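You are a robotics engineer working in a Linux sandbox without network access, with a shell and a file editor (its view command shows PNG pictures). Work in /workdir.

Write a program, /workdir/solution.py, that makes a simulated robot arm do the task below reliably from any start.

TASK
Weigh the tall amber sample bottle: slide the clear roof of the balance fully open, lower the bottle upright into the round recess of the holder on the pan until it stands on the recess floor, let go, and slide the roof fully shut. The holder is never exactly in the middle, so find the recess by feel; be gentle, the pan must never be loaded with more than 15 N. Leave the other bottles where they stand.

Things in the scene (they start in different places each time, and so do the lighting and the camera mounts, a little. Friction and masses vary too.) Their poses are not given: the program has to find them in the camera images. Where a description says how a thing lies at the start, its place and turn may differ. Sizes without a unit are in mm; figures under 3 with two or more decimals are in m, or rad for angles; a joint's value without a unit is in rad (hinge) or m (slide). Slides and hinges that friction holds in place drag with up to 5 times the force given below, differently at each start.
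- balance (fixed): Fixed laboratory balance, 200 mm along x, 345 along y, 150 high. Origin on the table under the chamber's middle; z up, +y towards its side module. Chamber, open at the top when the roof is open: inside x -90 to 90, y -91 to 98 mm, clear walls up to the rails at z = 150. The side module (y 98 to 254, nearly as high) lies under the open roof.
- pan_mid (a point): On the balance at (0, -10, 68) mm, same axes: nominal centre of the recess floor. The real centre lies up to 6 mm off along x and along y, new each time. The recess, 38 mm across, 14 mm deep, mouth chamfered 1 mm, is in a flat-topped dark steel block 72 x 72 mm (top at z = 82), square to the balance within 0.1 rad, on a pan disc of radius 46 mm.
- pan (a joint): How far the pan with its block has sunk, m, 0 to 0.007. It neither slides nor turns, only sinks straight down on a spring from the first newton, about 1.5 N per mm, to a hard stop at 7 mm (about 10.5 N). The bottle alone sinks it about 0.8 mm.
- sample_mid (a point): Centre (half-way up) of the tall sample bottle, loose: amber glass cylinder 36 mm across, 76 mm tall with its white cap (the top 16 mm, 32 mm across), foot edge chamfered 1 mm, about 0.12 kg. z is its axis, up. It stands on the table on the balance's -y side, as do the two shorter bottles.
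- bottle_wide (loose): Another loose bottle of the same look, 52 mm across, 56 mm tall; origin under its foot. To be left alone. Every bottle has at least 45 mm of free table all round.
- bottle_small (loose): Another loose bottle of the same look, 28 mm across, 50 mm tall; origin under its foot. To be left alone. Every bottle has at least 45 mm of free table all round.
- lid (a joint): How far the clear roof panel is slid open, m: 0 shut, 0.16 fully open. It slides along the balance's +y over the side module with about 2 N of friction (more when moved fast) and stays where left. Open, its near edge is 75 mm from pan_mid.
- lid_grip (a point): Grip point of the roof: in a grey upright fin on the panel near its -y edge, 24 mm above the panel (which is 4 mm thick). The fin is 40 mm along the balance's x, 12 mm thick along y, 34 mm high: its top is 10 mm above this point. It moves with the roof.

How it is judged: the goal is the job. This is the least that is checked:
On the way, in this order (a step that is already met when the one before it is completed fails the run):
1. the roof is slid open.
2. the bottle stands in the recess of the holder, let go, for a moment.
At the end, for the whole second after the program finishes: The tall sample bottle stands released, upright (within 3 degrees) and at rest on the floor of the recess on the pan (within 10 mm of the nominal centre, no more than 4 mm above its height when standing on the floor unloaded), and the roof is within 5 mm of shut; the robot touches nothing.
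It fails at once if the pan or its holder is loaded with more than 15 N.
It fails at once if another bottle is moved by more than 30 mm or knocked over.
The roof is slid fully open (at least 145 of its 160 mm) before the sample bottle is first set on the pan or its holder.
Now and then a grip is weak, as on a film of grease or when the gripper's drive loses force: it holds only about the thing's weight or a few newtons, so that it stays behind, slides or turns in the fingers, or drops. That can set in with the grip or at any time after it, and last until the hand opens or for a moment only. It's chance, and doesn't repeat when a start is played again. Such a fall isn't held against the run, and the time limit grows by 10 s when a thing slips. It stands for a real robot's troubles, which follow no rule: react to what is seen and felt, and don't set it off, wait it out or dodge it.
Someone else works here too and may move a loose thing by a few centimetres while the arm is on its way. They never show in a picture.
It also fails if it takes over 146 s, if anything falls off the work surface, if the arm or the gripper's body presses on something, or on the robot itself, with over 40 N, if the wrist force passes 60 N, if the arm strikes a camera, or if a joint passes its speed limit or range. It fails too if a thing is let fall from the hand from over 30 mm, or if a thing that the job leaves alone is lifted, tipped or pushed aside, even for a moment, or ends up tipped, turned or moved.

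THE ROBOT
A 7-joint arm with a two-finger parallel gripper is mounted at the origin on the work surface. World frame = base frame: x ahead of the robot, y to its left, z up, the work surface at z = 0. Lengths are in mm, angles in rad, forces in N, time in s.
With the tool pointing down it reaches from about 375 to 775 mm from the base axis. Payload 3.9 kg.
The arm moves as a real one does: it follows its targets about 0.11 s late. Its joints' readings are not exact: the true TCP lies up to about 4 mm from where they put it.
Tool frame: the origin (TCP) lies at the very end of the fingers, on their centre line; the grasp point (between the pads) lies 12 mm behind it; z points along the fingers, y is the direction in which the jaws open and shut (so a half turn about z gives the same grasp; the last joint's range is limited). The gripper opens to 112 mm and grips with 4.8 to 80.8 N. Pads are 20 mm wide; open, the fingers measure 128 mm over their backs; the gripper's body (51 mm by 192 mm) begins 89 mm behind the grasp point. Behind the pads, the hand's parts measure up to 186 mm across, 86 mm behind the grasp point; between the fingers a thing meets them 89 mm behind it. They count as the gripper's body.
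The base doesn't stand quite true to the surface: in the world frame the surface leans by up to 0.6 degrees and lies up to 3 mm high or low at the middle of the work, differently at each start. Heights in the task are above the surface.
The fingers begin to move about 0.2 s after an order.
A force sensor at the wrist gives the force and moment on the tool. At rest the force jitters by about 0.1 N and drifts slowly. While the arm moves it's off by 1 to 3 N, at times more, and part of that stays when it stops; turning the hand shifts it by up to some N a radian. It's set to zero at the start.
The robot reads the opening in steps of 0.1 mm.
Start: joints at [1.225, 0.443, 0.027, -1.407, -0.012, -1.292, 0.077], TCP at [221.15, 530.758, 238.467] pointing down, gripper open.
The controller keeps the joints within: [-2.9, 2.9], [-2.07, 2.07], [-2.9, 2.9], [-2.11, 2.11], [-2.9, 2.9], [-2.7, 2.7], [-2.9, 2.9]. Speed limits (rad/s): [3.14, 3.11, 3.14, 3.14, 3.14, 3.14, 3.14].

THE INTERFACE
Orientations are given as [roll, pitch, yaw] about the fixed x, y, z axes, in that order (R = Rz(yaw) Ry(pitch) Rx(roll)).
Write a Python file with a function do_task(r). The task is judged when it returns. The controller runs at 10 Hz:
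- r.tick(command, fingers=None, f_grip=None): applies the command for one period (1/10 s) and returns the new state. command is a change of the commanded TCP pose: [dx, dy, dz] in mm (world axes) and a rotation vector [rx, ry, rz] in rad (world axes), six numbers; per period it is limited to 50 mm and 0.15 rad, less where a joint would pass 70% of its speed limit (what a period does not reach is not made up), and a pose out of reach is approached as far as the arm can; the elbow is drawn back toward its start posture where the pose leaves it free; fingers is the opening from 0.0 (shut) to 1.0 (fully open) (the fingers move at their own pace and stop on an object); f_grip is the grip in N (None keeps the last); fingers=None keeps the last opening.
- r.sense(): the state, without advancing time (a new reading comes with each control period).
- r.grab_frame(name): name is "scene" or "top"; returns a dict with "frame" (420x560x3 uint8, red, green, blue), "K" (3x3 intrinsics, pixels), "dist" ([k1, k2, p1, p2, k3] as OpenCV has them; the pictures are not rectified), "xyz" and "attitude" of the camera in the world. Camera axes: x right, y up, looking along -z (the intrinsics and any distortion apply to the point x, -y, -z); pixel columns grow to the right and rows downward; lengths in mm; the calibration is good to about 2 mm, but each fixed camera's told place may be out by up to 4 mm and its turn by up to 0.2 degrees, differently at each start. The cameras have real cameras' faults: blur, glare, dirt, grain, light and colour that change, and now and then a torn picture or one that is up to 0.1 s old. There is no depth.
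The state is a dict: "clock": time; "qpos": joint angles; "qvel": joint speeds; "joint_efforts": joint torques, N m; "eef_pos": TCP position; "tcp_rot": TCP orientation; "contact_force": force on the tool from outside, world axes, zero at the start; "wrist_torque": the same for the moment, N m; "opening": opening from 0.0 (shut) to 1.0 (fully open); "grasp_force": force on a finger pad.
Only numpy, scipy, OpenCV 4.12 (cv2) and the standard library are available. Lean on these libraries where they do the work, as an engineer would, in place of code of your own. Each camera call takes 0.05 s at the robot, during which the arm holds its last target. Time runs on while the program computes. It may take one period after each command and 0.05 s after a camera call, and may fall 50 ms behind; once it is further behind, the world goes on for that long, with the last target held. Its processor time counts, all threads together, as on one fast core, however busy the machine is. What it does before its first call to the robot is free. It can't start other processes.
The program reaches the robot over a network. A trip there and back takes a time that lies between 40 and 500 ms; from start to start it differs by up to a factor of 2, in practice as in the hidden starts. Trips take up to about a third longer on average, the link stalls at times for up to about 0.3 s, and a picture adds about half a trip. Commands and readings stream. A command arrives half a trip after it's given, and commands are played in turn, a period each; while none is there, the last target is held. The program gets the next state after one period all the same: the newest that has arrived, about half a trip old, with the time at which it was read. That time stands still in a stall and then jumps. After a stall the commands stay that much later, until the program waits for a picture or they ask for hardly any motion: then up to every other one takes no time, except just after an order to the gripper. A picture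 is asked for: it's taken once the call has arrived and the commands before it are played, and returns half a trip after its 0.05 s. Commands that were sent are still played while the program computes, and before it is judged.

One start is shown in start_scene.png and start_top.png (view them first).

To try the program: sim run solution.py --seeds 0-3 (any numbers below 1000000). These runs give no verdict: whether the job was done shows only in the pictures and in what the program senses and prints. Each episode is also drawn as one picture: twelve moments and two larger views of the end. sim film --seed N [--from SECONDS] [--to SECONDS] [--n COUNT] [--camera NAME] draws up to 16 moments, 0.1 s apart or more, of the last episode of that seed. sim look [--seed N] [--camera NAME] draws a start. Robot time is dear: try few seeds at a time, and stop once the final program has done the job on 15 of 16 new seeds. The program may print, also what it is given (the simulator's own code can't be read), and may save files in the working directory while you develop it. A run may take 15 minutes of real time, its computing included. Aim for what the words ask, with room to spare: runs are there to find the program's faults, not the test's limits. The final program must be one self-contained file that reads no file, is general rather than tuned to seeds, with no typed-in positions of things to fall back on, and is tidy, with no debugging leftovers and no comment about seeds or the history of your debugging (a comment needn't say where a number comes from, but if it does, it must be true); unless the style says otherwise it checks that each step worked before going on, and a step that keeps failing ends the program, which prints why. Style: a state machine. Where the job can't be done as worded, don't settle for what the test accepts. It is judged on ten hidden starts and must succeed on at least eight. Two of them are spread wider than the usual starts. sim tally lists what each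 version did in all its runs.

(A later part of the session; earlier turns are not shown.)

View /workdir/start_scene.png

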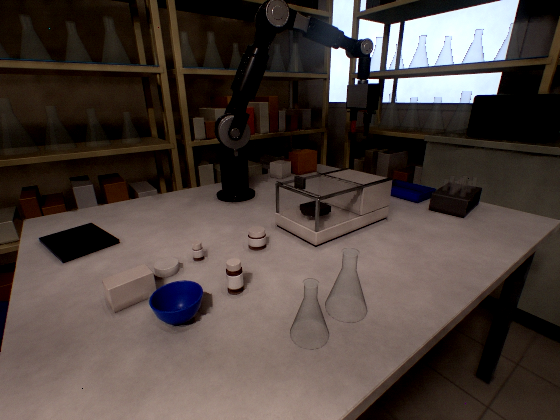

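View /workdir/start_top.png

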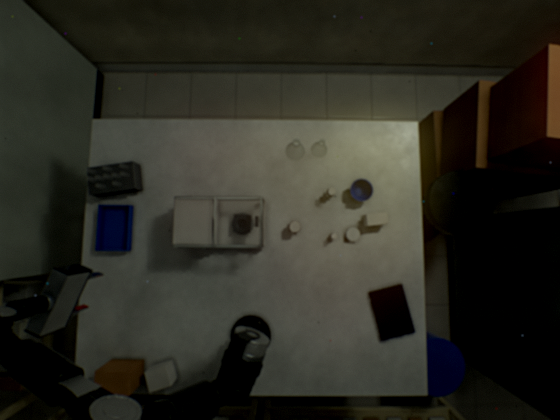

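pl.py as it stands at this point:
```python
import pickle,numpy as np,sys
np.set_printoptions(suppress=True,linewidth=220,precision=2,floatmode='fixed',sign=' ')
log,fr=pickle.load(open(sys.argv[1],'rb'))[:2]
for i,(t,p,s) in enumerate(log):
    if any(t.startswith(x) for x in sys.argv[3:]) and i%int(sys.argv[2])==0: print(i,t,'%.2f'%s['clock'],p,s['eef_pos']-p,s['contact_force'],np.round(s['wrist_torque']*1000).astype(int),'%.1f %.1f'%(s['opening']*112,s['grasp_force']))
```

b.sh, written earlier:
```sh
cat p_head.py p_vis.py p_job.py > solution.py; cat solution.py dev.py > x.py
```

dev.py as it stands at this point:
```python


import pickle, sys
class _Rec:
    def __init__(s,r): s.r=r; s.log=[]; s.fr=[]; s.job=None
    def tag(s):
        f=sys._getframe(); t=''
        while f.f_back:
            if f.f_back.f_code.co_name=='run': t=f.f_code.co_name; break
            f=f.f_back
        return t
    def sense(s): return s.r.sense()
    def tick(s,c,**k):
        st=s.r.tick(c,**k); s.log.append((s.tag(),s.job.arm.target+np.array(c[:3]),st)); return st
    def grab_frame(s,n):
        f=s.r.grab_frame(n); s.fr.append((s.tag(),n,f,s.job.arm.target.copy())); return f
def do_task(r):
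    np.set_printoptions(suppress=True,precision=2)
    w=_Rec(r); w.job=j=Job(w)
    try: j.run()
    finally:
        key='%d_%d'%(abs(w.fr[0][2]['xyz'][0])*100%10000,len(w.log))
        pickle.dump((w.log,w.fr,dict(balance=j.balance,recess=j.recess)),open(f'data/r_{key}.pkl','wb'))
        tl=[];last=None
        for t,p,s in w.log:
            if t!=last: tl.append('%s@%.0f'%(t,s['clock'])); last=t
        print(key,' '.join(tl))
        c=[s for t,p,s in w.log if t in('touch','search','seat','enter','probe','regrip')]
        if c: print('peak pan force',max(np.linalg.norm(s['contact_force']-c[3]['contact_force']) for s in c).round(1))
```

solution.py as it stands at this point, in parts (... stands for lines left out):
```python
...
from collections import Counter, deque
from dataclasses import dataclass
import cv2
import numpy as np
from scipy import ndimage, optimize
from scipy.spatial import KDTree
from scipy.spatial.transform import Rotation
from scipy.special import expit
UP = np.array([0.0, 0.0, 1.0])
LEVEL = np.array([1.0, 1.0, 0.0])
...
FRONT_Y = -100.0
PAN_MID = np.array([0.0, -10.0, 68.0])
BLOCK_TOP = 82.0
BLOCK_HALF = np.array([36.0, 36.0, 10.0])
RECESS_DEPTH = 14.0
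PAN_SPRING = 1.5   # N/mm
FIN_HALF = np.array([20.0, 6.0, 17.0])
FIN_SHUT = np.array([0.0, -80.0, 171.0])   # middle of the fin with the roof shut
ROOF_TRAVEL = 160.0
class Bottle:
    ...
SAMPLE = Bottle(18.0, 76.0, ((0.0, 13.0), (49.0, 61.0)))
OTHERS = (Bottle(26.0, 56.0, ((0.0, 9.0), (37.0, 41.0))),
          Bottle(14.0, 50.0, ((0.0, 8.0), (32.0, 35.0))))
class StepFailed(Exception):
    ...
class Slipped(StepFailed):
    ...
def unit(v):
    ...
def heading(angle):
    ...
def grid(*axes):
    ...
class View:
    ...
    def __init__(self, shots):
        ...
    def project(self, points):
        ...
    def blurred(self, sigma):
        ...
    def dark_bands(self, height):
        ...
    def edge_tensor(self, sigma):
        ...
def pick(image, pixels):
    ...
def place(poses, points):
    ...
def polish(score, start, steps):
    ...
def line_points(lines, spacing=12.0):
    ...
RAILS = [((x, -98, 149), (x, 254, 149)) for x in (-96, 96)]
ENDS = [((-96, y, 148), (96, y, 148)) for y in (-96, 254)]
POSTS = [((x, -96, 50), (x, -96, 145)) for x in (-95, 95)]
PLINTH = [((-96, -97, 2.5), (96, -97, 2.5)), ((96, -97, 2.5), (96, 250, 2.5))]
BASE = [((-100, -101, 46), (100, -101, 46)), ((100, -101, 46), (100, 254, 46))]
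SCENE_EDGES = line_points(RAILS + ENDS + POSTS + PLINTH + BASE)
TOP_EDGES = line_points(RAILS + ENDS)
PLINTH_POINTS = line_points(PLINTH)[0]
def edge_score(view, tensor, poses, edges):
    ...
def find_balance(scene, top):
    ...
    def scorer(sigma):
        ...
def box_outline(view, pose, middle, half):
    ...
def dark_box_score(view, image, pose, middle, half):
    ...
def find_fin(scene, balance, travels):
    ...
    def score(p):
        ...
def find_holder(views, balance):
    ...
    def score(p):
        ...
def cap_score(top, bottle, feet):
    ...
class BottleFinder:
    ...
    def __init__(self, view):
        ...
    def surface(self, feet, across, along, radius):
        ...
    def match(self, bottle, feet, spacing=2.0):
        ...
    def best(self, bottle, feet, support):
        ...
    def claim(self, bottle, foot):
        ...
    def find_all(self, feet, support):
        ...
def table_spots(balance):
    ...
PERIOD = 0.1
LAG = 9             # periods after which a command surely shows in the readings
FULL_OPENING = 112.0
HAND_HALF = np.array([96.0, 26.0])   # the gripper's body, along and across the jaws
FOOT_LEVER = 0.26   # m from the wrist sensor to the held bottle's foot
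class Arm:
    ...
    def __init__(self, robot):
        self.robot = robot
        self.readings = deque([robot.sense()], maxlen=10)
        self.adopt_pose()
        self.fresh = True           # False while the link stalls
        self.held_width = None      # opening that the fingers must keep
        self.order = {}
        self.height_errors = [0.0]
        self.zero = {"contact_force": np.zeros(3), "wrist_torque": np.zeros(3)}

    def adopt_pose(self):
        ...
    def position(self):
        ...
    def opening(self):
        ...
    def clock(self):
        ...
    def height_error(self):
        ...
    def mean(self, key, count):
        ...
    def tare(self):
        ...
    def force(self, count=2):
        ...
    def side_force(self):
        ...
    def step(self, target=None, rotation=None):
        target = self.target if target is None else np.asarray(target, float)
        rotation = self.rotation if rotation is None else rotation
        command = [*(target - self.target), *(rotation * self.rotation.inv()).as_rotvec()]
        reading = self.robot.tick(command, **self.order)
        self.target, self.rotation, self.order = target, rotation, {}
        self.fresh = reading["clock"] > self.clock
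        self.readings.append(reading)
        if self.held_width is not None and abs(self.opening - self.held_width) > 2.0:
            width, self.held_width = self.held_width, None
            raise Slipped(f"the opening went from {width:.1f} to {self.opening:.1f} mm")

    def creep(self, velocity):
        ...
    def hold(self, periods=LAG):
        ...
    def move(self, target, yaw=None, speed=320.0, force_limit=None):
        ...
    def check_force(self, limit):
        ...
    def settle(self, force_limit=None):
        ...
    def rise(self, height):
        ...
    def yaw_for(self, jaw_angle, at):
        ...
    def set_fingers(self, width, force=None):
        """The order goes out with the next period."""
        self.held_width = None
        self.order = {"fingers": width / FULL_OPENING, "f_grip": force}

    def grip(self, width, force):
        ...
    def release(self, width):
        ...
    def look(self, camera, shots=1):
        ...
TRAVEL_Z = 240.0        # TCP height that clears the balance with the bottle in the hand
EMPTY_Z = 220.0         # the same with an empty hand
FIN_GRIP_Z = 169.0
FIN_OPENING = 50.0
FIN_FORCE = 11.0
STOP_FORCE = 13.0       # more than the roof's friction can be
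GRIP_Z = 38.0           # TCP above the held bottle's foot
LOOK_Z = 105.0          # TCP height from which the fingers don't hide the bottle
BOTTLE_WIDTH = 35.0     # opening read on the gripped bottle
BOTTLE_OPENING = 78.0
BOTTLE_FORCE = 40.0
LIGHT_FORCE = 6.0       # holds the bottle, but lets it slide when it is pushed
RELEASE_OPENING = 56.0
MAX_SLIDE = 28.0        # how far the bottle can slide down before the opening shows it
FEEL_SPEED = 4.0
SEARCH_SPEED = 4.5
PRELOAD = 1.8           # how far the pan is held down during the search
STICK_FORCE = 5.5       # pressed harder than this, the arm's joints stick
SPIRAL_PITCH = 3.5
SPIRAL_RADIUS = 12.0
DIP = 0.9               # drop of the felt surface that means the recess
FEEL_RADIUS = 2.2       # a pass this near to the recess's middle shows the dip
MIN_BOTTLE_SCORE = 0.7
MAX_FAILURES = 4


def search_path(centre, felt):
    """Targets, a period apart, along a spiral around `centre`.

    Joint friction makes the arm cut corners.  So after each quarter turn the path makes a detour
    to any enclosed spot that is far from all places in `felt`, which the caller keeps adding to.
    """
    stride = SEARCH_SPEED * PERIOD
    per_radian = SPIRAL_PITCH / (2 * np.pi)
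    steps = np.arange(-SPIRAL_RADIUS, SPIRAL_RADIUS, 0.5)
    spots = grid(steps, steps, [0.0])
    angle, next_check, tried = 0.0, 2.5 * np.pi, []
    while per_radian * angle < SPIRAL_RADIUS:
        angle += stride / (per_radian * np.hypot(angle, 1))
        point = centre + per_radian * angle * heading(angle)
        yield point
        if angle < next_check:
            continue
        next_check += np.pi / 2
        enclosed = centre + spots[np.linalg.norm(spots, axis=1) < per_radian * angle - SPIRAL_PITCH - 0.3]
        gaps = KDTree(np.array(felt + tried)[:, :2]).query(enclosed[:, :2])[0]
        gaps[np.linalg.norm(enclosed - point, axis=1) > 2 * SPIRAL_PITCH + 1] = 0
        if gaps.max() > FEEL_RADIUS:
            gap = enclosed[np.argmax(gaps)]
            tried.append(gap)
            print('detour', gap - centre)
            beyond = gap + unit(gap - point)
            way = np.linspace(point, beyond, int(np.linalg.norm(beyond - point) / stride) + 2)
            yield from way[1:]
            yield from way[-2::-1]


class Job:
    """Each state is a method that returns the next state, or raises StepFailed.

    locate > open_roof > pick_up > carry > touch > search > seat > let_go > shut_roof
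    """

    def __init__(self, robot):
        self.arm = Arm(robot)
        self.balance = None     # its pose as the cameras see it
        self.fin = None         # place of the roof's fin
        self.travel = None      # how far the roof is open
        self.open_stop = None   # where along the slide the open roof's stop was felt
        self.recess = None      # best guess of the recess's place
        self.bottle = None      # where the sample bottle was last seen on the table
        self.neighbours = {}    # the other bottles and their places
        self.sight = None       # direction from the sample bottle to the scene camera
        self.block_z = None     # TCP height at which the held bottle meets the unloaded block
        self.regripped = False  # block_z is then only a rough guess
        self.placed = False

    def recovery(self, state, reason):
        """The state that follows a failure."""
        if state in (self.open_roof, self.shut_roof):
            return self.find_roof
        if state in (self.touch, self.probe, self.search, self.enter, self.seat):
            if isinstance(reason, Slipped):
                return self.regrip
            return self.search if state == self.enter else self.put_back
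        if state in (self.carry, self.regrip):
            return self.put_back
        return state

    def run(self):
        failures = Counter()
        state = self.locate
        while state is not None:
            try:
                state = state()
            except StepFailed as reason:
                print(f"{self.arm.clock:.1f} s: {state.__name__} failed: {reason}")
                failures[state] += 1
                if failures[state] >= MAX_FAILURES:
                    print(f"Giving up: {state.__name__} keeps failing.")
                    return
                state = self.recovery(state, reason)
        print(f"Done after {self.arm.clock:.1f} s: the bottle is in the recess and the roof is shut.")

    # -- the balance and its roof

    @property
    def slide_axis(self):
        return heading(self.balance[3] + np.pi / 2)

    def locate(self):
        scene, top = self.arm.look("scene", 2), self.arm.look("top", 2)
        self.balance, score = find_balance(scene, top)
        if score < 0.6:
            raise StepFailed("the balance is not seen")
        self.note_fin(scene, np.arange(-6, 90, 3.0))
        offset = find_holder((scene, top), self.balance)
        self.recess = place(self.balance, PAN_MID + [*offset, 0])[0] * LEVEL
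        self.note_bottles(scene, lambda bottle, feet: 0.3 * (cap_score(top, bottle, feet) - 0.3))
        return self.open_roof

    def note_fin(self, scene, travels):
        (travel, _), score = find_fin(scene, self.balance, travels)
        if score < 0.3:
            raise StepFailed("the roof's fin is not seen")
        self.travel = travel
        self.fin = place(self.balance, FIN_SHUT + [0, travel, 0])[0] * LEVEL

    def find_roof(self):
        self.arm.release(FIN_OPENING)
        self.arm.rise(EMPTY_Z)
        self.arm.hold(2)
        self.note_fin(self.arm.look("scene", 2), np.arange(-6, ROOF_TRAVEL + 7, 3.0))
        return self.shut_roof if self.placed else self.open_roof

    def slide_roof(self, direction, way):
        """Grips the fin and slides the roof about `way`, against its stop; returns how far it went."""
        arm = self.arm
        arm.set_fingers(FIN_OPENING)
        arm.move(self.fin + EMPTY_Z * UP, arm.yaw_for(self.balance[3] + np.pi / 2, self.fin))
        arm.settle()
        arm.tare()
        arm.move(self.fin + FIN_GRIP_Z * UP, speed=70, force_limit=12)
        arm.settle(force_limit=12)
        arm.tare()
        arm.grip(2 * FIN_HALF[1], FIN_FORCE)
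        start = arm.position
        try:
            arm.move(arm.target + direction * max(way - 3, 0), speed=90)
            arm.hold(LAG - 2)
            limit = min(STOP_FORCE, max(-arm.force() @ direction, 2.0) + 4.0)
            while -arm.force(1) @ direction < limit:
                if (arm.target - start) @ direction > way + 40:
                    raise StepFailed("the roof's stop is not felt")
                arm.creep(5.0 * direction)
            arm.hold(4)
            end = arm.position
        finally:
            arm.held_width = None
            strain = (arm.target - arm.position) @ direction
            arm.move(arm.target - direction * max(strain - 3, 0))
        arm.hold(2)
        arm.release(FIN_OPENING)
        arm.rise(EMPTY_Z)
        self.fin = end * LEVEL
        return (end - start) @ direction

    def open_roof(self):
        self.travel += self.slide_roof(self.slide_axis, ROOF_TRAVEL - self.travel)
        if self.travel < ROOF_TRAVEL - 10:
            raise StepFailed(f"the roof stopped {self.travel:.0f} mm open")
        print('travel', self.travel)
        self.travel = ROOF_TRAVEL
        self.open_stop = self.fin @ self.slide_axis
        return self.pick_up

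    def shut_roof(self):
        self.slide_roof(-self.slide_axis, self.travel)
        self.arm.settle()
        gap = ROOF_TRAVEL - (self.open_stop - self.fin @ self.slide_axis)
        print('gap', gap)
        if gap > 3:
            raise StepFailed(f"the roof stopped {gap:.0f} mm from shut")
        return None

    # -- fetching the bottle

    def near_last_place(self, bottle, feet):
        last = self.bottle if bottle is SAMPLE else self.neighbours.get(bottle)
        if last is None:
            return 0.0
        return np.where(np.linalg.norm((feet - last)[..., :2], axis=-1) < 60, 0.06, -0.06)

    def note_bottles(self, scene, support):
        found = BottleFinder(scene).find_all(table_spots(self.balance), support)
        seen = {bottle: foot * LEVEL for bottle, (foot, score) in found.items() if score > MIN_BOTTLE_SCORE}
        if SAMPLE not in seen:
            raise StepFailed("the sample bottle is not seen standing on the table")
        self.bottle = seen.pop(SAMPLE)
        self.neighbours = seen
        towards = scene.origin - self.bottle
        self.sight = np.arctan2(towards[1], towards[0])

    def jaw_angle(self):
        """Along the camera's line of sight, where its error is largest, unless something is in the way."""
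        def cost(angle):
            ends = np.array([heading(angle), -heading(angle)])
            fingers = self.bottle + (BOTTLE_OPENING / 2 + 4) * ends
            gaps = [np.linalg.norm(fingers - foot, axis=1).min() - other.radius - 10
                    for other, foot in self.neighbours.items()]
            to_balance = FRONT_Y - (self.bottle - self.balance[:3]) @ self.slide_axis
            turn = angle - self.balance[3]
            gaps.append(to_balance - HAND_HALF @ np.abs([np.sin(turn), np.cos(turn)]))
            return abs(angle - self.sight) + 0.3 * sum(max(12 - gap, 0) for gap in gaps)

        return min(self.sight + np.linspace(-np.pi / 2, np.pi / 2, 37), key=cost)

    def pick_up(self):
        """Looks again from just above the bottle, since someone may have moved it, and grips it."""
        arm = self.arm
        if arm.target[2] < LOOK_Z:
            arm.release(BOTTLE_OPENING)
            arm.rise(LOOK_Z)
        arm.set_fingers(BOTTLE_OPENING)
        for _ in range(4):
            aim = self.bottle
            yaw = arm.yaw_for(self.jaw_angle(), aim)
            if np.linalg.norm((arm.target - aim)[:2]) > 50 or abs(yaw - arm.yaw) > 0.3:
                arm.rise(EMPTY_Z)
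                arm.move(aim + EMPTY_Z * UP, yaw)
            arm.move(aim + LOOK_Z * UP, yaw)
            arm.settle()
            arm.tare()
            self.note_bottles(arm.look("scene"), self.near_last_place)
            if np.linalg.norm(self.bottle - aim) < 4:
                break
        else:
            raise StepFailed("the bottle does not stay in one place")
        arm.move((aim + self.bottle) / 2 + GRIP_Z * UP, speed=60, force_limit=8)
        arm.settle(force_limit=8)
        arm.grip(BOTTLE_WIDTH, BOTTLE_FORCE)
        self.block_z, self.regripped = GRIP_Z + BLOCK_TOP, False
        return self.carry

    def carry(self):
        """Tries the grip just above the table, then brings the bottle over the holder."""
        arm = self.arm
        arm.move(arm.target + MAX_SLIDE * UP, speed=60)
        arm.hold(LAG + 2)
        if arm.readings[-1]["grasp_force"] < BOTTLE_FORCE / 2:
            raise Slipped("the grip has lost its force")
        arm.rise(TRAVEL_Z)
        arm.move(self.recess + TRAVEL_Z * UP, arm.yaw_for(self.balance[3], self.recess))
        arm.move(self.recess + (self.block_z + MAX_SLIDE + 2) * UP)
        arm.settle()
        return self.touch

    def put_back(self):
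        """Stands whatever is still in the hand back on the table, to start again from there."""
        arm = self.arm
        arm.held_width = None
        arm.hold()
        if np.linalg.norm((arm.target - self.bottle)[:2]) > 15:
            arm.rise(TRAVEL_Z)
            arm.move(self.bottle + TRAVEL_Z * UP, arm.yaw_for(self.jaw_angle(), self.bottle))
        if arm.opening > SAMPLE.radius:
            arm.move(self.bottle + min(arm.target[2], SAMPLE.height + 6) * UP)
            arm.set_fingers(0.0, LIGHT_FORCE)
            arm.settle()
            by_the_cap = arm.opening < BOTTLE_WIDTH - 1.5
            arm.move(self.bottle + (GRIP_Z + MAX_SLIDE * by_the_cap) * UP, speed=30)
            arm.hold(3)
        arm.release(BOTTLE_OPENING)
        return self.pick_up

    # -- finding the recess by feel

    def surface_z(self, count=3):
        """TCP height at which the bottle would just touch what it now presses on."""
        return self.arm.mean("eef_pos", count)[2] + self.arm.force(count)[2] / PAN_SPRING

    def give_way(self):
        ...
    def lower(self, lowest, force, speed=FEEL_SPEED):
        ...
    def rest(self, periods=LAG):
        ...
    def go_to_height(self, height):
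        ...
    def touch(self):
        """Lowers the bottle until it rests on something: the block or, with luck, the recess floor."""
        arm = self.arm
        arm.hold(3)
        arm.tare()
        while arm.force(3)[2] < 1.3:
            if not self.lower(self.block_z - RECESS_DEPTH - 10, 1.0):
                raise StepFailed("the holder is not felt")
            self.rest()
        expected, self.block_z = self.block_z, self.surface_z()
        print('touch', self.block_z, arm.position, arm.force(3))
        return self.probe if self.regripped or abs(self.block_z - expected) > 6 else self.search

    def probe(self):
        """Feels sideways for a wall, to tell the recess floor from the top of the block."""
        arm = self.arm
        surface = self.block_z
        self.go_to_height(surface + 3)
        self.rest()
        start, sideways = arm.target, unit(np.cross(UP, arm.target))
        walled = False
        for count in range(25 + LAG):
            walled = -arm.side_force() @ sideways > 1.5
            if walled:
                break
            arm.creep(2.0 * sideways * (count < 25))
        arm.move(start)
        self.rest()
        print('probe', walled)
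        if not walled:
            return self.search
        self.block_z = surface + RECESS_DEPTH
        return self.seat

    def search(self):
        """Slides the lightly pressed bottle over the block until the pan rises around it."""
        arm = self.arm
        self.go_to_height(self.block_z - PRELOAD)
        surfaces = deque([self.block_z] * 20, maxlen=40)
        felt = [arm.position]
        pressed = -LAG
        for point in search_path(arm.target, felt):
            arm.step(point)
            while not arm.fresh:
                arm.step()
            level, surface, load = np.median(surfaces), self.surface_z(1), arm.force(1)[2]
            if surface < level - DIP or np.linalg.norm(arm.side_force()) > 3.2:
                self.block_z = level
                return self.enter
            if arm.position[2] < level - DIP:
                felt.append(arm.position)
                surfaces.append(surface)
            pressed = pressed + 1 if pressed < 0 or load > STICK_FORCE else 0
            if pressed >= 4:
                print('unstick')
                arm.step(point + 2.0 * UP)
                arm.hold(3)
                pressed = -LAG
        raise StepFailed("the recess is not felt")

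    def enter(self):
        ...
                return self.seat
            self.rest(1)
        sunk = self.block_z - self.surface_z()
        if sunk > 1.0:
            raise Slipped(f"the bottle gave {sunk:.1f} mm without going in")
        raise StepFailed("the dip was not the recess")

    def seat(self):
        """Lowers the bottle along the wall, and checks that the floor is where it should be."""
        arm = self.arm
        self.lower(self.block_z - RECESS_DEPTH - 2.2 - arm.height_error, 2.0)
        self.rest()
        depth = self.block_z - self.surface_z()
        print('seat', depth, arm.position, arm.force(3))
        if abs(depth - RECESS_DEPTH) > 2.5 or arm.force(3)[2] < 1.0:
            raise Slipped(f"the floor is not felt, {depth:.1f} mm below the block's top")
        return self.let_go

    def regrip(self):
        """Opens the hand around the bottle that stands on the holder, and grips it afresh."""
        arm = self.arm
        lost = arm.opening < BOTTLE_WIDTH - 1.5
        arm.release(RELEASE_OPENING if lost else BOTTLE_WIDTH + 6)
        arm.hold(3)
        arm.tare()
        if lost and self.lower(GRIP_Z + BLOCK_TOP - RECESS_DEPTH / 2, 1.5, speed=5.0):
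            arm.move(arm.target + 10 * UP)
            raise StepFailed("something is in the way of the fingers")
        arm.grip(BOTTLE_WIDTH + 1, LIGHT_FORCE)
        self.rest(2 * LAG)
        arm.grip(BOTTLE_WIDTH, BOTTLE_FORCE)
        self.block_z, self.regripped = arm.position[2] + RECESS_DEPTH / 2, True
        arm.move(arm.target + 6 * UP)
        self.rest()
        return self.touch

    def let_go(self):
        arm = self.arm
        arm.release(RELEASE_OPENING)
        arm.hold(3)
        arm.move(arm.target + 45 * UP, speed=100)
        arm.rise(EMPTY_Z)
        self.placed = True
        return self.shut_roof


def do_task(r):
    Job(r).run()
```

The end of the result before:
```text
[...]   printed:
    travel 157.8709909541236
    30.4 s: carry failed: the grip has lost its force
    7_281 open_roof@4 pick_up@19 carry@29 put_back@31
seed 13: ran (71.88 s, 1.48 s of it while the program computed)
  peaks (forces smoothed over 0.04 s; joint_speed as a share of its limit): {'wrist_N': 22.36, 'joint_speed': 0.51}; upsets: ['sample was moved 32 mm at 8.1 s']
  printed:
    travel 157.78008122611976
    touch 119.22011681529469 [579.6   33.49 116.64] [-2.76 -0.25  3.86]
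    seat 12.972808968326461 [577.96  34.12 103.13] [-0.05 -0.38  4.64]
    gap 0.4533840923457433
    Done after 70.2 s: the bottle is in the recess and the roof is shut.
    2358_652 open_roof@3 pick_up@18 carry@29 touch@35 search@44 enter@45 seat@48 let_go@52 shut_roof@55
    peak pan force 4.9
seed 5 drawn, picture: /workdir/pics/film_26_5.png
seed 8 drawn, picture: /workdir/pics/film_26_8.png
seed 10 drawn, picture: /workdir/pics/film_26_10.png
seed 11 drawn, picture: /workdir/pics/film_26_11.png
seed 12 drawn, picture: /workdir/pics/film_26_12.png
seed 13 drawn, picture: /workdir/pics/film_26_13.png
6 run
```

```bash
cd /workdir; python3 pl.py data/r_148_544.pkl 2 touch search enter regrip | tail -52; python3 pl.py data/r_7_281.pkl 2 pick_up carry put_back| tail -36; sim film --seed 5 --from 44 --to 52 --n 8
```

```text
362 touch 40.17 [ 650.49   50.59  122.40] [ 0.21  0.30  2.69] [-0.61 -0.55 -0.65] [-39  69  -1] 35.1 27.3
364 touch 40.37 [ 650.49   50.59  121.60] [ 0.22  0.35  2.69] [-0.99 -0.53 -0.50] [-39  73   6] 35.1 27.3
366 touch 40.57 [ 650.49   50.59  120.80] [ 0.23  0.32  2.72] [-0.84 -0.65 -0.37] [-46  64   3] 35.1 27.3
368 touch 40.77 [ 650.49   50.59  120.00] [ 0.22  0.33  2.68] [-0.68 -0.60 -0.60] [-33  57   9] 35.1 27.3
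370 touch 40.97 [ 650.49   50.59  119.20] [ 0.22  0.30  2.69] [-0.85 -0.83 -0.27] [-53  68  20] 35.1 27.3
372 touch 41.17 [ 650.49   50.59  118.40] [ 0.29  0.25  2.83] [-0.77 -0.57  0.42] [-45  89  27] 35.1 27.3
374 touch 41.38 [ 650.49   50.59  118.40] [ 0.34  0.30  2.05] [-0.99 -0.85  1.53] [-70  95   6] 35.2 27.3
376 touch 41.57 [ 650.49   50.59  118.40] [ 0.35  0.22  1.31] [-0.92 -1.01  2.17] [-89  81  15] 35.2 27.3
378 touch 41.77 [ 650.49   50.59  118.40] [ 0.34  0.22  0.80] [-0.88 -0.79  2.70] [-125   63    6] 35.2 27.3
380 touch 41.95 [ 650.49   50.59  118.40] [ 0.32  0.21  0.76] [-0.82 -1.05  2.62] [-149   39    0] 35.2 27.3
382 search 42.16 [ 650.49   50.59  119.42] [ 0.29  0.35 -0.33] [-0.64 -1.10  2.61] [-148    2   10] 35.2 27.3
384 search 42.38 [ 650.59   51.38  119.42] [ 0.17 -0.38 -0.37] [-0.61 -1.23  2.59] [-162    5   -7] 35.2 27.3
386 search 42.57 [ 649.67   51.56  119.42] [ 1.09 -0.56 -0.38] [-0.78 -1.21  2.56] [-173   21  -12] 35.2 27.3
388 search 42.74 [ 648.93   50.99  119.42] [ 1.80  0.49 -0.37] [-0.94 -1.06  2.87] [-182   39   -1] 35.2 27.3
390 search 42.97 [ 648.66   50.11  119.42] [ 1.95  1.76 -0.33] [-0.60 -0.95  2.53] [-143  -14    3] 35.2 27.3
392 search 43.17 [ 648.85   49.21  119.42] [ 0.35  2.45 -1.30] [-0.15 -1.25  2.27] [-164 -142  -15] 35.2 27.3
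394 enter 43.36 [ 649.20   51.66  119.42] [-1.10 -0.40 -1.99] [ 0.02 -0.93  2.03] [-121 -107   -7] 35.2 27.3
396 enter 43.57 [ 649.20   51.66  119.42] [-1.09 -0.15 -0.59] [-0.88 -0.56  0.52] [-49  82  -4] 35.2 27.3
398 enter 43.77 [ 649.20   51.66  119.42] [-1.05 -0.13 -0.46] [-0.91 -0.56  0.42] [-64  84   0] 35.2 27.3
400 enter 43.96 [ 649.20   51.66  119.42] [-1.06 -0.14 -0.48] [-1.00 -0.65  0.35] [-80  86   2] 35.2 27.3
402 enter 44.17 [ 649.20   51.66  119.42] [-1.04 -0.16 -0.47] [-0.95 -0.69  0.33] [-71  64   2] 35.2 27.3
404 enter 44.37 [ 648.21   51.48  119.42] [ 0.69  0.19  0.03] [-0.86 -0.81 -0.20] [-46  64   4] 35.2 27.3
406 enter 44.57 [ 648.21   51.48  119.42] [ 0.98  0.19  0.31] [-0.93 -0.68 -1.06] [-42  80   5] 35.2 27.3
408 enter 44.77 [ 648.21   51.48  117.92] [ 1.39  0.78  3.62] [-0.58 -0.61 -0.92] [-25  65  12] 35.2 27.3
410 enter 44.94 [ 648.21   51.48  117.92] [ 1.37  0.80  3.66] [-0.95 -0.47 -0.89] [-32  49   9] 35.2 27.3
412 enter 45.17 [ 648.21   51.48  117.92] [ 0.95  0.38  2.70] [-0.97 -0.48 -0.76] [-26  58  -6] 35.2 27.3
414 enter 45.37 [ 648.21   51.48  117.92] [ 0.69  0.31  2.18] [-0.74 -0.40 -0.80] [-21  65  -6] 35.2 27.3
416 enter 45.57 [ 648.21   51.48  117.92] [ 0.62  0.33  2.12] [-0.88 -0.43 -0.84] [-37  65   0] 35.2 27.3
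418 enter 45.77 [ 648.21   51.48  117.92] [ 0.58  0.29  2.08] [-0.77 -0.45 -0.74] [-31  59  -4] 35.2 27.3
420 enter 45.97 [ 648.21   51.48  117.92] [ 0.60  0.23  2.10] [-0.90 -0.49 -0.83] [-33  66  -4] 35.2 27.3
422 enter 46.17 [ 648.21   51.48  117.92] [ 0.54  0.16  1.86] [-0.86 -0.33 -0.65] [-24  75  -3] 35.2 27.3
424 enter 46.38 [ 648.21   51.48  117.92] [ 0.32  0.10  0.85] [-0.56 -0.63  0.71] [-41 -12  12] 35.2 27.3
426 enter 46.58 [ 648.21   51.48  117.92] [ 0.30  0.08  0.77] [-0.36 -0.60  0.77] [-33 -30   9] 35.2 27.3
428 enter 46.76 [ 648.21   51.48  117.92] [ 0.30  0.10  0.73] [-0.38 -0.53  0.83] [-26 -24   0] 35.2 27.3
430 enter 46.96 [ 648.21   51.48  117.92] [ 0.30  0.09  0.70] [-0.27 -0.53  0.80] [-25 -32   4] 35.2 27.3
432 enter 47.17 [ 648.21   51.48  117.92] [ 0.25  0.33  0.70] [-0.50 -0.82  0.78] [-106   12    4] 35.2 27.3
434 enter 47.37 [ 648.21   51.48  117.92] [ 0.19  0.53  0.66] [-0.52 -0.87  0.94] [-123   23   17] 35.2 27.3
436 enter 47.56 [ 648.21   51.48  117.92] [ 0.23  0.53  0.70] [-0.44 -0.85  0.94] [-140    7    4] 35.2 27.3
438 enter 47.77 [ 648.21   51.48  117.92] [ 0.14  0.75  0.65] [-0.47 -0.95  0.97] [-134   11    1] 35.2 27.3
440 enter 47.96 [ 648.21   51.48  117.92] [ 0.14  0.73  0.64] [-0.53 -0.96  1.06] [-108   21    5] 35.2 27.3
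442 enter 48.17 [ 648.21   51.48  117.92] [ 0.14  0.75  0.63] [-0.48 -0.86  1.09] [-125    6   14] 35.2 27.3
444 regrip 48.37 [ 648.21   51.48  117.92] [ 0.16  0.73  0.64] [-0.52 -0.99  1.01] [-130    2   21] 35.2 27.3
446 regrip 48.57 [ 648.21   51.48  117.92] [ 0.15  0.75  0.64] [-0.55 -1.00  1.14] [-117   17   12] 35.2 27.3
448 regrip 48.77 [ 648.21   51.48  117.92] [ 0.15  0.79  0.64] [-0.73 -0.62  0.07] [-28  46  -2] 38.8 0.0
450 regrip 48.95 [ 648.21   51.48  117.92] [ 0.13  0.80  0.61] [-0.82 -0.58 -0.09] [-15  43  17] 41.0 0.0
452 regrip 49.17 [ 648.21   51.48  117.92] [ 0.10  0.77  0.60] [-0.78 -0.54 -0.02] [-27  66   4] 41.0 0.0
454 regrip 49.38 [ 648.21   51.48  117.92] [ 0.14  0.78  0.65] [-0.77 -0.57 -0.08] [-19  64   2] 41.0 0.0
456 regrip 49.58 [ 648.21   51.48  117.92] [ 0.12  0.78  0.62] [-0.79 -0.57 -0.09] [-21  48  -2] 41.0 0.0
458 regrip 49.77 [ 648.21   51.48  117.92] [ 0.15  0.78  0.63] [-0.87 -0.60  0.03] [-26  74   1] 36.8 0.0
460 regrip 49.94 [ 648.21   51.48  117.92] [ 0.12  0.79  0.63] [-0.78 -0.68  0.07] [-26  46   8] 17.3 0.0
462 regrip 50.17 [ 648.21   51.48  117.92] [ 0.14  0.79  0.63] [-0.92 -0.52  0.12] [-40  60  10] 0.5 0.0
464 regrip 50.37 [ 648.21   51.48  117.92] [ 0.14  0.77  0.62] [-0.85 -0.59 -0.00] [-29  60   0] 0.5 0.0
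210 pick_up 26.18 [ 349.08 -289.10   40.02] [  0.05   0.07  29.47] [ 0.54  0.11  0.38] [ 33  11   7] 78.1 0.0
212 pick_up 26.38 [ 349.08 -289.11   38.00] [  0.11   0.22  19.79] [-0.81  0.39 -0.20] [23 -1 -1] 78.1 0.0
214 pick_up 26.59 [ 349.08 -289.11   38.00] [  0.14   0.30  10.02] [-0.47 -0.11  0.64] [27 -1  6] 78.1 0.0
216 pick_up 26.78 [ 349.08 -289.11   38.00] [ 0.11  0.34  3.76] [ 0.03 -0.05 -0.02] [ 16 -14  -1] 78.1 0.0
218 pick_up 26.98 [ 349.08 -289.11   38.00] [ 0.15  0.36  0.84] [-0.19  0.13  0.03] [ 6  0 -4] 78.1 0.0
220 pick_up 27.19 [ 349.08 -289.11   38.00] [ 0.22  0.29  0.65] [-0.38  0.23  0.16] [ 7 -6 12] 78.1 0.0
222 pick_up 27.38 [ 349.08 -289.11   38.00] [ 0.23  0.27  0.66] [-0.25  0.21  0.21] [ 8 -9  2] 78.1 0.0
224 pick_up 27.57 [ 349.08 -289.11   38.00] [ 0.21  0.29  0.66] [-0.31  0.20  0.14] [ 16   1   0] 78.1 0.0
226 pick_up 27.79 [ 349.08 -289.11   38.00] [ 0.21  0.26  0.66] [-0.31  0.19  0.06] [-1 -8 13] 78.1 0.0
228 pick_up 27.95 [ 349.08 -289.11   38.00] [ 0.20  0.31  0.63] [-0.26  0.29  0.04] [ 12 -10   4] 77.5 0.0
230 pick_up 28.18 [ 349.08 -289.11   38.00] [ 0.24  0.28  0.65] [-0.34  0.11  0.23] [  5 -15  14] 52.2 0.0
232 pick_up 28.36 [ 349.08 -289.11   38.00] [ 0.25  0.21  0.66] [-0.32  0.08  0.27] [-32  19  11] 35.1 40.0
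234 pick_up 28.57 [ 349.08 -289.11   38.00] [ 0.30  0.24  0.68] [-0.55  0.16  0.51] [  5  27  15] 35.3 17.3
236 carry 28.78 [ 349.08 -289.11   42.10] [ 0.25  0.28 -3.47] [-0.37  0.13  0.51] [  8  33  11] 35.3 16.4
238 carry 28.95 [ 349.08 -289.11   52.00] [  0.27   0.24 -13.32] [-0.41  0.19  0.39] [-3 37 12] 35.3 16.4
240 carry 29.18 [ 349.08 -289.11   61.90] [  0.27   0.22 -23.24] [-0.46  0.14  0.54] [-5 29 -1] 35.3 16.4
242 carry 29.34 [ 349.08 -289.11   66.00] [  0.25   0.26 -27.33] [ 0.01 -0.17  0.08] [-54 -32   8] 35.3 16.4
244 carry 29.56 [ 349.08 -289.11   66.00] [ -2.64   3.29 -21.54] [-0.82  0.67 -1.78] [ 6 10 -4] 35.3 16.4
246 carry 29.78 [ 349.08 -289.11   66.00] [-0.27  0.75 -6.67] [-0.07 -0.28 -0.92] [-11  -2  18] 35.3 16.4
248 carry 29.98 [ 349.08 -289.11   66.00] [ 0.09  0.19 -0.06] [-0.02 -0.19 -1.17] [-1 -9  4] 35.3 16.4
250 carry 30.18 [ 349.08 -289.11   66.00] [ 0.21  0.47  0.62] [-0.20  0.10 -1.37] [ 17   3  11] 35.3 16.4
252 carry 30.37 [ 349.08 -289.11   66.00] [ 0.24  0.40  0.65] [-0.29 -0.03 -1.36] [ 11 -17  27] 35.3 16.4
254 put_back 30.57 [ 349.08 -289.11   66.00] [ 0.23  0.35  0.70] [-0.22  0.01 -1.52] [ 17 -15   9] 35.3 16.4
256 put_back 30.79 [ 349.08 -289.11   66.00] [ 0.21  0.33  0.69] [-0.32 -0.10 -1.35] [ -9 -23   9] 35.3 16.4
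258 put_back 30.98 [ 349.08 -289.11   66.00] [ 0.20  0.33  0.67] [-0.33  0.10 -1.45] [  6 -12  17] 35.3 16.4
260 put_back 31.18 [ 349.08 -289.11   66.00] [ 0.20  0.30  0.68] [-0.28  0.09 -1.34] [ 7 -3  3] 35.3 16.4
262 put_back 31.38 [ 349.08 -289.11   66.00] [ 0.20  0.28  0.68] [-0.26  0.05 -1.44] [-1  5 -5] 35.3 16.4
264 put_back 31.57 [ 349.06 -289.15   66.00] [ 0.21  0.32  0.70] [-0.26 -0.03 -1.45] [10 -9  6] 35.3 16.4
266 put_back 31.77 [ 349.06 -289.15   66.00] [ 0.23  0.30  0.71] [-0.34 -0.01 -1.39] [  3 -12  -3] 35.3 16.4
268 put_back 31.98 [ 349.06 -289.15   65.69] [ 0.21  0.28  1.01] [-0.29  0.01 -1.38] [ 23 -14  -4] 35.3 16.4
270 put_back 32.18 [ 349.06 -289.15   63.33] [ 0.17  0.29  3.35] [-0.24  0.03 -1.47] [  5  -6 -10] 35.5 6.0
272 put_back 32.38 [ 349.06 -289.15   59.00] [ 0.15  0.24  7.72] [-0.07 -0.04 -1.26] [ -3 -44   2] 31.6 6.0
274 put_back 32.57 [ 349.06 -289.15   53.46] [  0.16   0.25  13.24] [-0.23 -0.00 -1.52] [ 11   3  10] 31.6 6.0
276 put_back 32.77 [ 349.06 -289.15   47.67] [  0.17   0.20  19.03] [-0.82  0.39 -1.30] [ 41  49   5] 31.6 6.0
278 put_back 32.94 [ 349.06 -289.15   42.63] [ 2.14 -1.45 23.41] [-3.18  2.33 12.93] [425 547  -2] 31.6 6.0
280 put_back 33.18 [ 349.06 -289.15   39.21] [ 2.50 -2.02 22.65] [-2.62  0.60 12.35] [ 186  589    0] 31.7 6.0
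picture: /workdir/pics/part_0_5.png
```

View /workdir/pics/part_0_5.png

```bash
cd /workdir; python3 - <<'E'
import pickle,glob,numpy as np
for f in sorted(glob.glob('data/r_*.pkl')):
    log,_,_=pickle.load(open(f,'rb')); o=f; last=None
    for t,p,s in log:
        g=s['grasp_force']
        if g>.6 and (last is None or abs(g-last)>2): o+=f" {t}@{s['clock']:.1f}:{g:.0f}/{s['opening']*112:.1f}"
        last=g
    print(o)
E
sim film --seed 5 --from 60 --to 63 --n 2 --camera top
```

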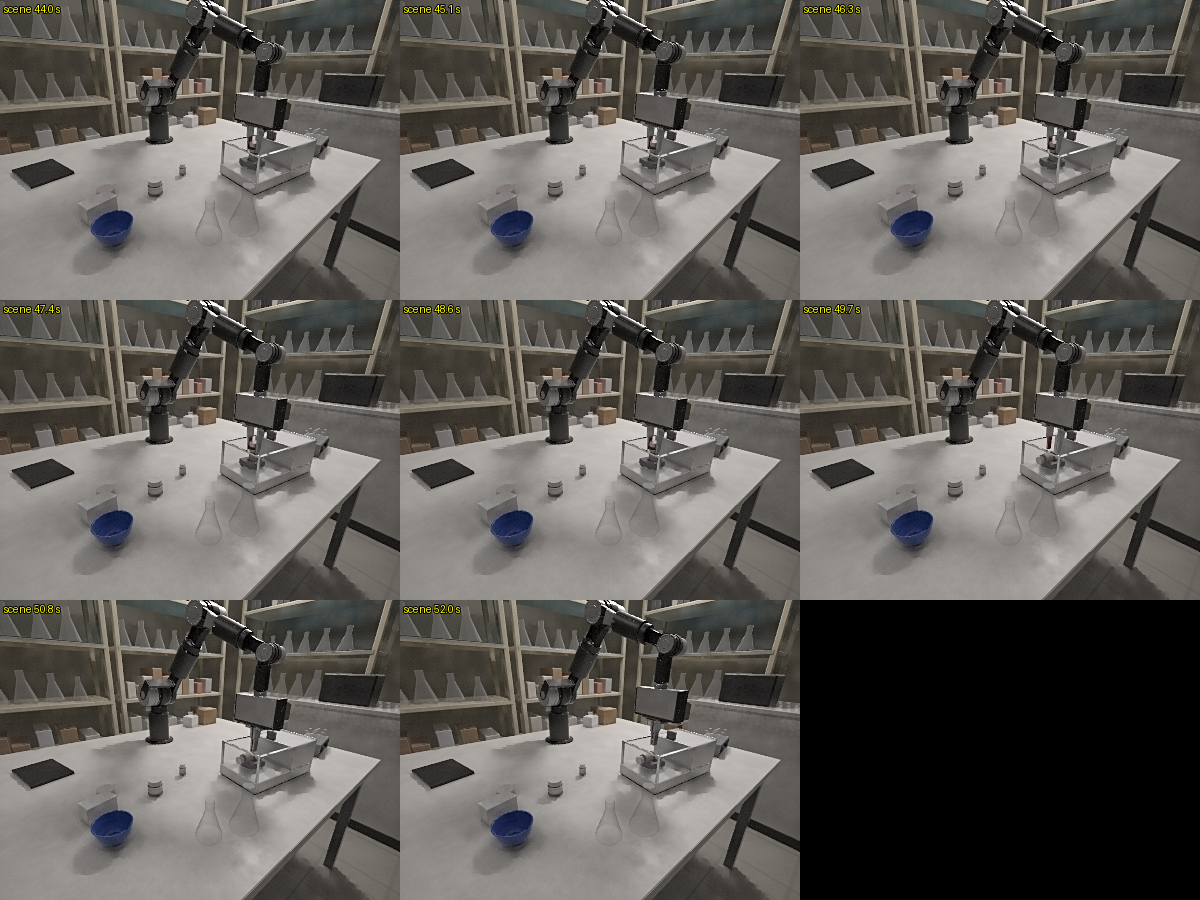

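```text
data/r_1040_611.pkl open_roof@8.9:15/11.9 pick_up@25.5:40/34.9 shut_roof@58.3:15/11.9
data/r_118_655.pkl open_roof@9.2:15/12.0 pick_up@23.5:41/35.1 shut_roof@63.2:15/12.0
data/r_1478_218.pkl open_roof@9.7:15/11.9 open_roof@16.1:6/12.2 pick_up@24.4:40/35.1 lift@25.5:9/35.5 lift@25.8:40/35.1
data/r_1478_758.pkl open_roof@9.8:15/11.9 open_roof@16.7:2/13.4 pick_up@25.7:40/35.1 let_go@63.6:4/35.6 shut_roof@71.9:15/11.9 shut_roof@77.7:5/12.2
data/r_148_1299.pkl open_roof@10.2:13/12.0 open_roof@10.3:15/12.0 pick_up@26.5:40/34.9 pick_up@91.2:40/34.9 let_go@116.8:7/35.5 shut_roof@125.1:15/12.0 shut_roof@132.4:3/12.5
data/r_148_544.pkl open_roof@10.5:11/12.0 pick_up@26.8:40/34.9 pick_up@27.0:28/35.1
data/r_201_706.pkl open_roof@11.4:11/12.0 pick_up@27.4:40/35.1 let_go@58.0:21/35.3 shut_roof@66.8:11/12.0 shut_roof@73.9:3/12.2
data/r_22_662.pkl open_roof@11.0:15/11.9 pick_up@27.6:15/35.6 pick_up@27.7:40/35.2 shut_roof@61.0:15/11.9 shut_roof@68.4:3/13.4
data/r_2358_652.pkl open_roof@10.1:11/11.9 open_roof@17.4:1/12.2 pick_up@28.7:40/35.1 shut_roof@60.7:11/11.9
data/r_2953_433.pkl open_roof@8.8:15/11.9
data/r_2953_718.pkl open_roof@9.1:11/11.9 pick_up@29.4:9/35.6 pick_up@29.5:40/34.9 shut_roof@67.2:11/11.9
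data/r_749_778.pkl open_roof@10.2:3/21.2 open_roof@10.3:15/11.9 pick_up@29.3:40/35.1 pick_up@29.5:4/35.5 pick_up@42.2:40/35.1 shut_roof@76.2:15/11.9
data/r_7_281.pkl open_roof@11.2:9/11.9 pick_up@28.4:40/35.1 pick_up@28.6:17/35.3 put_back@32.1:6/35.5
data/r_8897_628.pkl open_roof@10.8:14/12.0 open_roof@16.2:1/14.1 pick_up@25.7:40/35.1 shut_roof@58.9:15/12.0 shut_roof@65.2:1/14.1
data/r_8951_777.pkl open_roof@9.5:9/11.9 pick_up@26.9:40/34.9 shut_roof@71.3:11/11.9
data/r_9610_690.pkl open_roof@9.7:15/12.0 pick_up@26.3:40/35.1 shut_roof@66.6:15/12.0
picture: /workdir/pics/part_1_5.png
```

```bash
cd /workdir; python3 - <<'E'
s=open('p_job.py').read()
def rep(a,b,n=1):
    global s
    assert s.count(a)>=1,a
    s=s.replace(a,b)
def between(a,b,new):
    global s
    i=s.index(a); j=s.index(b,i); s=s[:i]+new+s[j:]
rep("        self.order = {}\n        self.height","        self.held_force = None      # pad force that they must keep\n        self.order = {}\n        self.height")
between("        if self.held_width is not None and","    def creep",'''        self.watch_grip()

    def watch_grip(self):
        width, force = self.held_width, self.held_force
        pad = max(reading["grasp_force"] for reading in list(self.readings)[-5:])
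        if width is not None and abs(self.opening - width) > 2.0:
            self.stop_watching()
            raise Slipped(f"the opening went from {width:.1f} to {self.opening:.1f} mm")
        if force is not None and pad < 0.92 * force:
            self.stop_watching()
            raise Slipped(f"the grip fell from {force:.0f} to {pad:.0f} N")

    def stop_watching(self):
        self.held_width = self.held_force = None

''')
rep('''        self.held_width = None
        self.order = {"f''','''        self.stop_watching()
        self.order = {"f''')
rep("arm.held_width = None","arm.stop_watching()")
rep("# holds the bottle, but lets it slide when it is pushed","# can't push the pan hard")
rep("        self.regripped = False  # block_z is then only a rough guess\n","")
between("        arm.grip(BOTTLE_WIDTH, BOTTLE_FORCE)\n        self.block_z, self.regripped = GRIP","    # -- finding",'''        self.grip_bottle()
        self.block_z = GRIP_Z + BLOCK_TOP
        return self.carry

    def grip_bottle(self):
        self.arm.grip(BOTTLE_WIDTH, BOTTLE_FORCE)
        self.arm.hold(2)
        self.arm.held_force = BOTTLE_FORCE
        self.arm.hold(5)

    def carry(self):
        """Tries the grip just above the table, then brings the bottle over the holder."""
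        arm = self.arm
        arm.move(arm.target + MAX_SLIDE * UP, speed=60)
        arm.hold()
        arm.held_force = None   # stopping in mid-air would not help; touch() watches it again
        arm.rise(TRAVEL_Z)
        arm.move(self.recess + TRAVEL_Z * UP, arm.yaw_for(self.balance[3], self.recess))
        arm.move(self.recess + (self.block_z + MAX_SLIDE + 2) * UP)
        arm.settle()
        return self.touch

    def put_back(self):
        """Stands whatever is still in the hand back on the table, to start again from there."""
        arm = self.arm
        arm.stop_watching()
        arm.hold()
        if np.linalg.norm((arm.target - self.bottle)[:2]) > 15:
            arm.rise(TRAVEL_Z)
            arm.move(self.bottle + TRAVEL_Z * UP, arm.yaw_for(self.jaw_angle(), self.bottle))
        if arm.opening > SAMPLE.radius:
            arm.move(self.bottle + min(arm.target[2], SAMPLE.height + 4) * UP)
            arm.settle()
            arm.tare()
            self.lower(GRIP_Z - 15, 1.2)
            arm.step(arm.position - 1.5 * UP)
        arm.release(BOTTLE_OPENING)
        return self.pick_up

''')
rep('''        arm.hold(3)
        arm.tare()
        while arm.force(3)''','''        arm.hold(3)
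        arm.tare()
        arm.held_force = BOTTLE_FORCE
        while arm.force(3)''')
rep("if self.regripped or abs(","if abs(")
between("    def probe(self)","    def search(self)",'''    def feels_wall(self):
        """Raises the bottle clear of what it stands on, and feels along the jaws for the recess's wall."""
        arm = self.arm
        self.go_to_height(self.surface_z() + 3)
        self.rest()
        start, sideways = arm.target, heading(self.balance[3])
        strokes = 33
        for count in range(strokes + LAG):
            if -arm.side_force() @ sideways > 1.3:
                arm.step(start)
                self.rest()
                return True
            arm.creep(1.8 * sideways * (count < strokes))
        return False

    def probe(self):
        """Tells the recess floor from the top of the block when the height of the touch does not."""
        start = self.arm.target
        if self.feels_wall():
            print('walled')
            self.block_z += RECESS_DEPTH
            return self.seat
        self.arm.move(start * LEVEL + self.arm.target * UP)
        self.arm.hold(4)
        return self.search

''')
between("    def seat(self)","    def let_go",'''    def seat(self):
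        """Lowers the bottle along the wall, and checks that the floor is where it should be."""
        arm = self.arm
        arm.held_force = None   # the wall now keeps the bottle upright
        floor = self.block_z - RECESS_DEPTH - arm.height_error
        self.lower(floor + 4, 2.5)
        if arm.force()[2] > 1.0 + 0.4 * np.linalg.norm(arm.side_force()):
            raise Slipped("the bottle does not go down freely")
        self.lower(floor - 2.2, 2.5)
        self.rest()
        depth = self.block_z - self.surface_z()
        print('seat', depth, arm.position, arm.force(3))
        if abs(depth - RECESS_DEPTH) > 2.5 or arm.force(3)[2] < 1.0:
            raise Slipped(f"the floor is not felt, {depth:.1f} mm below the block's top")
        return self.let_go

    def regrip(self):
        """Stands the bottle where it can't topple, on the block beside the recess, and grips it afresh."""
        arm = self.arm
        arm.stop_watching()
        arm.step(arm.position)
        arm.hold()
        if arm.opening < SAMPLE.radius:
            raise StepFailed("the bottle has left the hand")
        in_recess = self.feels_wall()
        if not in_recess:
            arm.move(self.recess + LEDGE * heading(self.balance[3]) + arm.target * UP, speed=25)
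            arm.hold()
        if not self.lower(GRIP_Z + PAN_MID[2] - 15, 1.0):
            raise StepFailed("the holder is not felt")
        self.rest(4)
        if in_recess:
            return self.let_go
        arm.release(RELEASE_OPENING)
        self.block_z = GRIP_Z + BLOCK_TOP
        self.go_to_height(self.block_z - 1)
        arm.settle()
        arm.grip(BOTTLE_WIDTH + 0.5, LIGHT_FORCE)
        self.grip_bottle()
        arm.move(arm.target + 7 * UP)
        arm.move(self.recess + arm.target * UP, speed=50)
        arm.settle()
        return self.touch

''')
rep("        if state in (self.carry, self.regrip):\n            return self.put_back\n","        if state == self.regrip:\n            return self.regrip if isinstance(reason, Slipped) else self.put_back\n        if state == self.carry:\n            return self.put_back\n")
rep("        if state in (self.touch, self.probe, self.search, self.enter, self.seat):","        if state in (self.touch, self.probe, self.search, self.enter, self.seat, self.regrip):")
rep("        if state == self.regrip:\n            return self.regrip if isinstance(reason, Slipped) else self.put_back\n","")
rep("MIN_BOTTLE_SCORE = 0.7","LEDGE = 23.0            # this far from the recess's middle the bottle stands firmly on the block\nMIN_BOTTLE_SCORE = 0.7")
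open('p_job.py','w').write(s)

s=open('dev.py').read()
rep("        st=s.r.tick(c,**k);",'''        tag=s.tag(); s.n[tag]+=1
        if s.fault and tag==s.fault[0] and s.n[tag]==s.fault[1]:
            print('INJECT',s.fault); k=dict(k,fingers=0.0,f_grip=s.fault[2])
        st=s.r.tick(c,**k);''')
rep("s.job=None","s.job=None; s.n=Counter(); s.fault=None")
rep("f=s.r.grab_frame(n);","f=s.r.grab_frame(n)\n        if not s.fr: s.fault=FAULTS.get(int(abs(f['xyz'][0])*100%10000))\n        pass;")
rep("import pickle, sys","import pickle, sys\nFAULTS={}")
rep("        c=[s for t,p,s in w.log if t in(","        e=[s['eef_pos'] for t,p,s in w.log if t=='let_go']\n        if e: print('recess error',(e[0]-j.recess)[:2])\n        c=[s for t,p,s in w.log if t in(")
open('dev.py','w').write(s)
E
sh b.sh; sed -i "s/^FAULTS={}/FAULTS={201:('search',10,4.8),8951:('touch',30,4.8),2953:('carry',8,4.8),22:('seat',3,4.8)}/" x.py; sim run x.py --seeds 5,6,8,10,11,12
```

```text
seed 5: ran (72.88 s, 1.34 s of it while the program computed)
  peaks (forces smoothed over 0.04 s; joint_speed as a share of its limit): {'wrist_N': 21.7, 'joint_speed': 0.43}
  printed:
    travel 155.78701751385725
    touch 121.76134348309392 [650.8   50.87 119.15] [-0.58 -0.38  3.85]
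    seat 13.874651719274297 [649.26  49.06 106.15] [-0.45 -0.3   2.56]
    gap 0.4413488223391653
    Done after 71.2 s: the bottle is in the recess and the roof is shut.
    148_673 open_roof@3 pick_up@19 carry@28 touch@34 search@43 enter@45 seat@49 let_go@53 shut_roof@56
    recess error [-1.2  -1.48]
    peak pan force 4.4
seed 6: ran (72.83 s, 1.38 s of it while the program computed)
  peaks (forces smoothed over 0.04 s; joint_speed as a share of its limit): {'wrist_N': 22.97, 'joint_speed': 0.47}
  printed:
    travel 158.81473024715245
    touch 118.92372616237478 [665.95 -26.12 115.92] [-0.24  0.35  4.41]
    INJECT ('seat', 3, 4.8)
    seat 13.860246537224029 [663.75 -24.66 102.9 ] [0.03 0.64 3.19]
    gap 0.4936131150176948
    Done after 71.1 s: the bottle is in the recess and the roof is shut.
    22_666 open_roof@3 pick_up@20 carry@29 touch@35 search@45 enter@46 seat@48 let_go@53 shut_roof@55
    recess error [-1.89  1.84]
    peak pan force 5.6
seed 8: ran (96.8 s, 2.08 s of it while the program computed)
  peaks (forces smoothed over 0.04 s; joint_speed as a share of its limit): {'wrist_N': 21.93, 'joint_speed': 0.4}; upsets: ['sample was moved 16 mm at 22.9 s']
  printed:
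    travel 160.1778709847607
    INJECT ('carry', 8, 4.8)
    32.0 s: carry failed: the grip fell from 40 to 5 N
    touch 120.31295838185287 [562.2  187.77 117.49] [-0.19  0.07  4.2 ]
    seat 13.82870981010629 [557.4  189.74 103.7 ] [-0.3  -0.68  3.91]
    gap 0.45977758340799824
    Done after 95.1 s: the bottle is in the recess and the roof is shut.
    2953_897 open_roof@3 pick_up@19 carry@31 put_back@32 pick_up@42 carry@49 touch@56 search@65 enter@71 seat@73 let_go@77 shut_roof@80
    recess error [-4.52  2.33]
    peak pan force 5.4
seed 10: ran (99.77 s, 1.23 s of it while the program computed)
  peaks (forces smoothed over 0.04 s; joint_speed as a share of its limit): {'wrist_N': 25.31, 'joint_speed': 0.41}
  printed:
    travel 157.7548230479491
    touch 122.25842227452613 [515.39  52.06 118.76] [-0.63 -0.25  5.21]
    INJECT ('search', 10, 4.8)
    45.4 s: search failed: the grip fell from 40 to 5 N
    touch 119.06571840024732 [515.39  52.13 115.55] [-0.72  0.51  5.25]
    seat 13.918049812969826 [508.73  54.73 103.32] [ 0.5  -0.34  2.69]
    gap 0.5336476827564525
    Done after 97.9 s: the bottle is in the recess and the roof is shut.
    201_928 open_roof@4 pick_up@19 carry@28 touch@34 search@44 regrip@46 touch@62 search@66 enter@72 seat@75 let_go@80 shut_roof@82
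    recess error [-6.36  2.96]
    peak pan force 5.9
seed 11: ran (100.07 s, 1.32 s of it while the program computed)
  peaks (forces smoothed over 0.04 s; joint_speed as a share of its limit): {'wrist_N': 24.79, 'joint_speed': 0.33}
  printed:
    travel 157.40510859000665
    INJECT ('touch', 30, 4.8)
    38.5 s: touch failed: the grip fell from 40 to 5 N
    touch 120.35705021682314 [520.64 194.69 117.38] [ 0.04 -0.53  4.44]
    detour [ 1. -2.  0.]
    seat 13.869281968679175 [521.81 191.77 104.52] [-0.45 -1.17  3.09]
    gap 0.3394688043229337
    Done after 98.4 s: the bottle is in the recess and the roof is shut.
    8951_945 open_roof@3 pick_up@17 carry@28 touch@35 regrip@39 touch@61 search@64 enter@73 seat@76 let_go@80 shut_roof@83
    recess error [ 1.54 -2.57]
    peak pan force 5.1
seed 12: stopped at 146.01 s: out of time (146.01 s, 1.96 s of it while the program computed)
  peaks (forces smoothed over 0.04 s; joint_speed as a share of its limit): {'wrist_N': 35.19, 'joint_speed': 0.52}
  printed:
    travel 157.80539335958332
    touch 119.777952352568 [500.34  50.48 115.98] [-0.7  -0.54  5.66]
    detour [0.5 2.5 0. ]
    detour [ 1. -4.  0.]
    81.4 s: search failed: the recess is not felt
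    touch 119.7363333141474 [500.27  50.45 115.96] [-1.02 -0.95  5.62]
    seat 13.739278966507172 [497.76  46.37 103.24] [ 1.45 -3.05  4.15]
    7_1382 open_roof@4 pick_up@20 carry@29 touch@36 search@46 put_back@82 pick_up@100 carry@110 touch@116 search@126 enter@134 seat@136 let_go@141 shut_roof@144
    recess error [-2.28 -3.84]
    peak pan force 6.4
seed 5 drawn, picture: /workdir/pics/film_32_5.png
seed 6 drawn, picture: /workdir/pics/film_32_6.png
seed 8 drawn, picture: /workdir/pics/film_32_8.png
seed 10 drawn, picture: /workdir/pics/film_32_10.png
seed 11 drawn, picture: /workdir/pics/film_32_11.png
seed 12 drawn, picture: /workdir/pics/film_32_12.png
6 run
```

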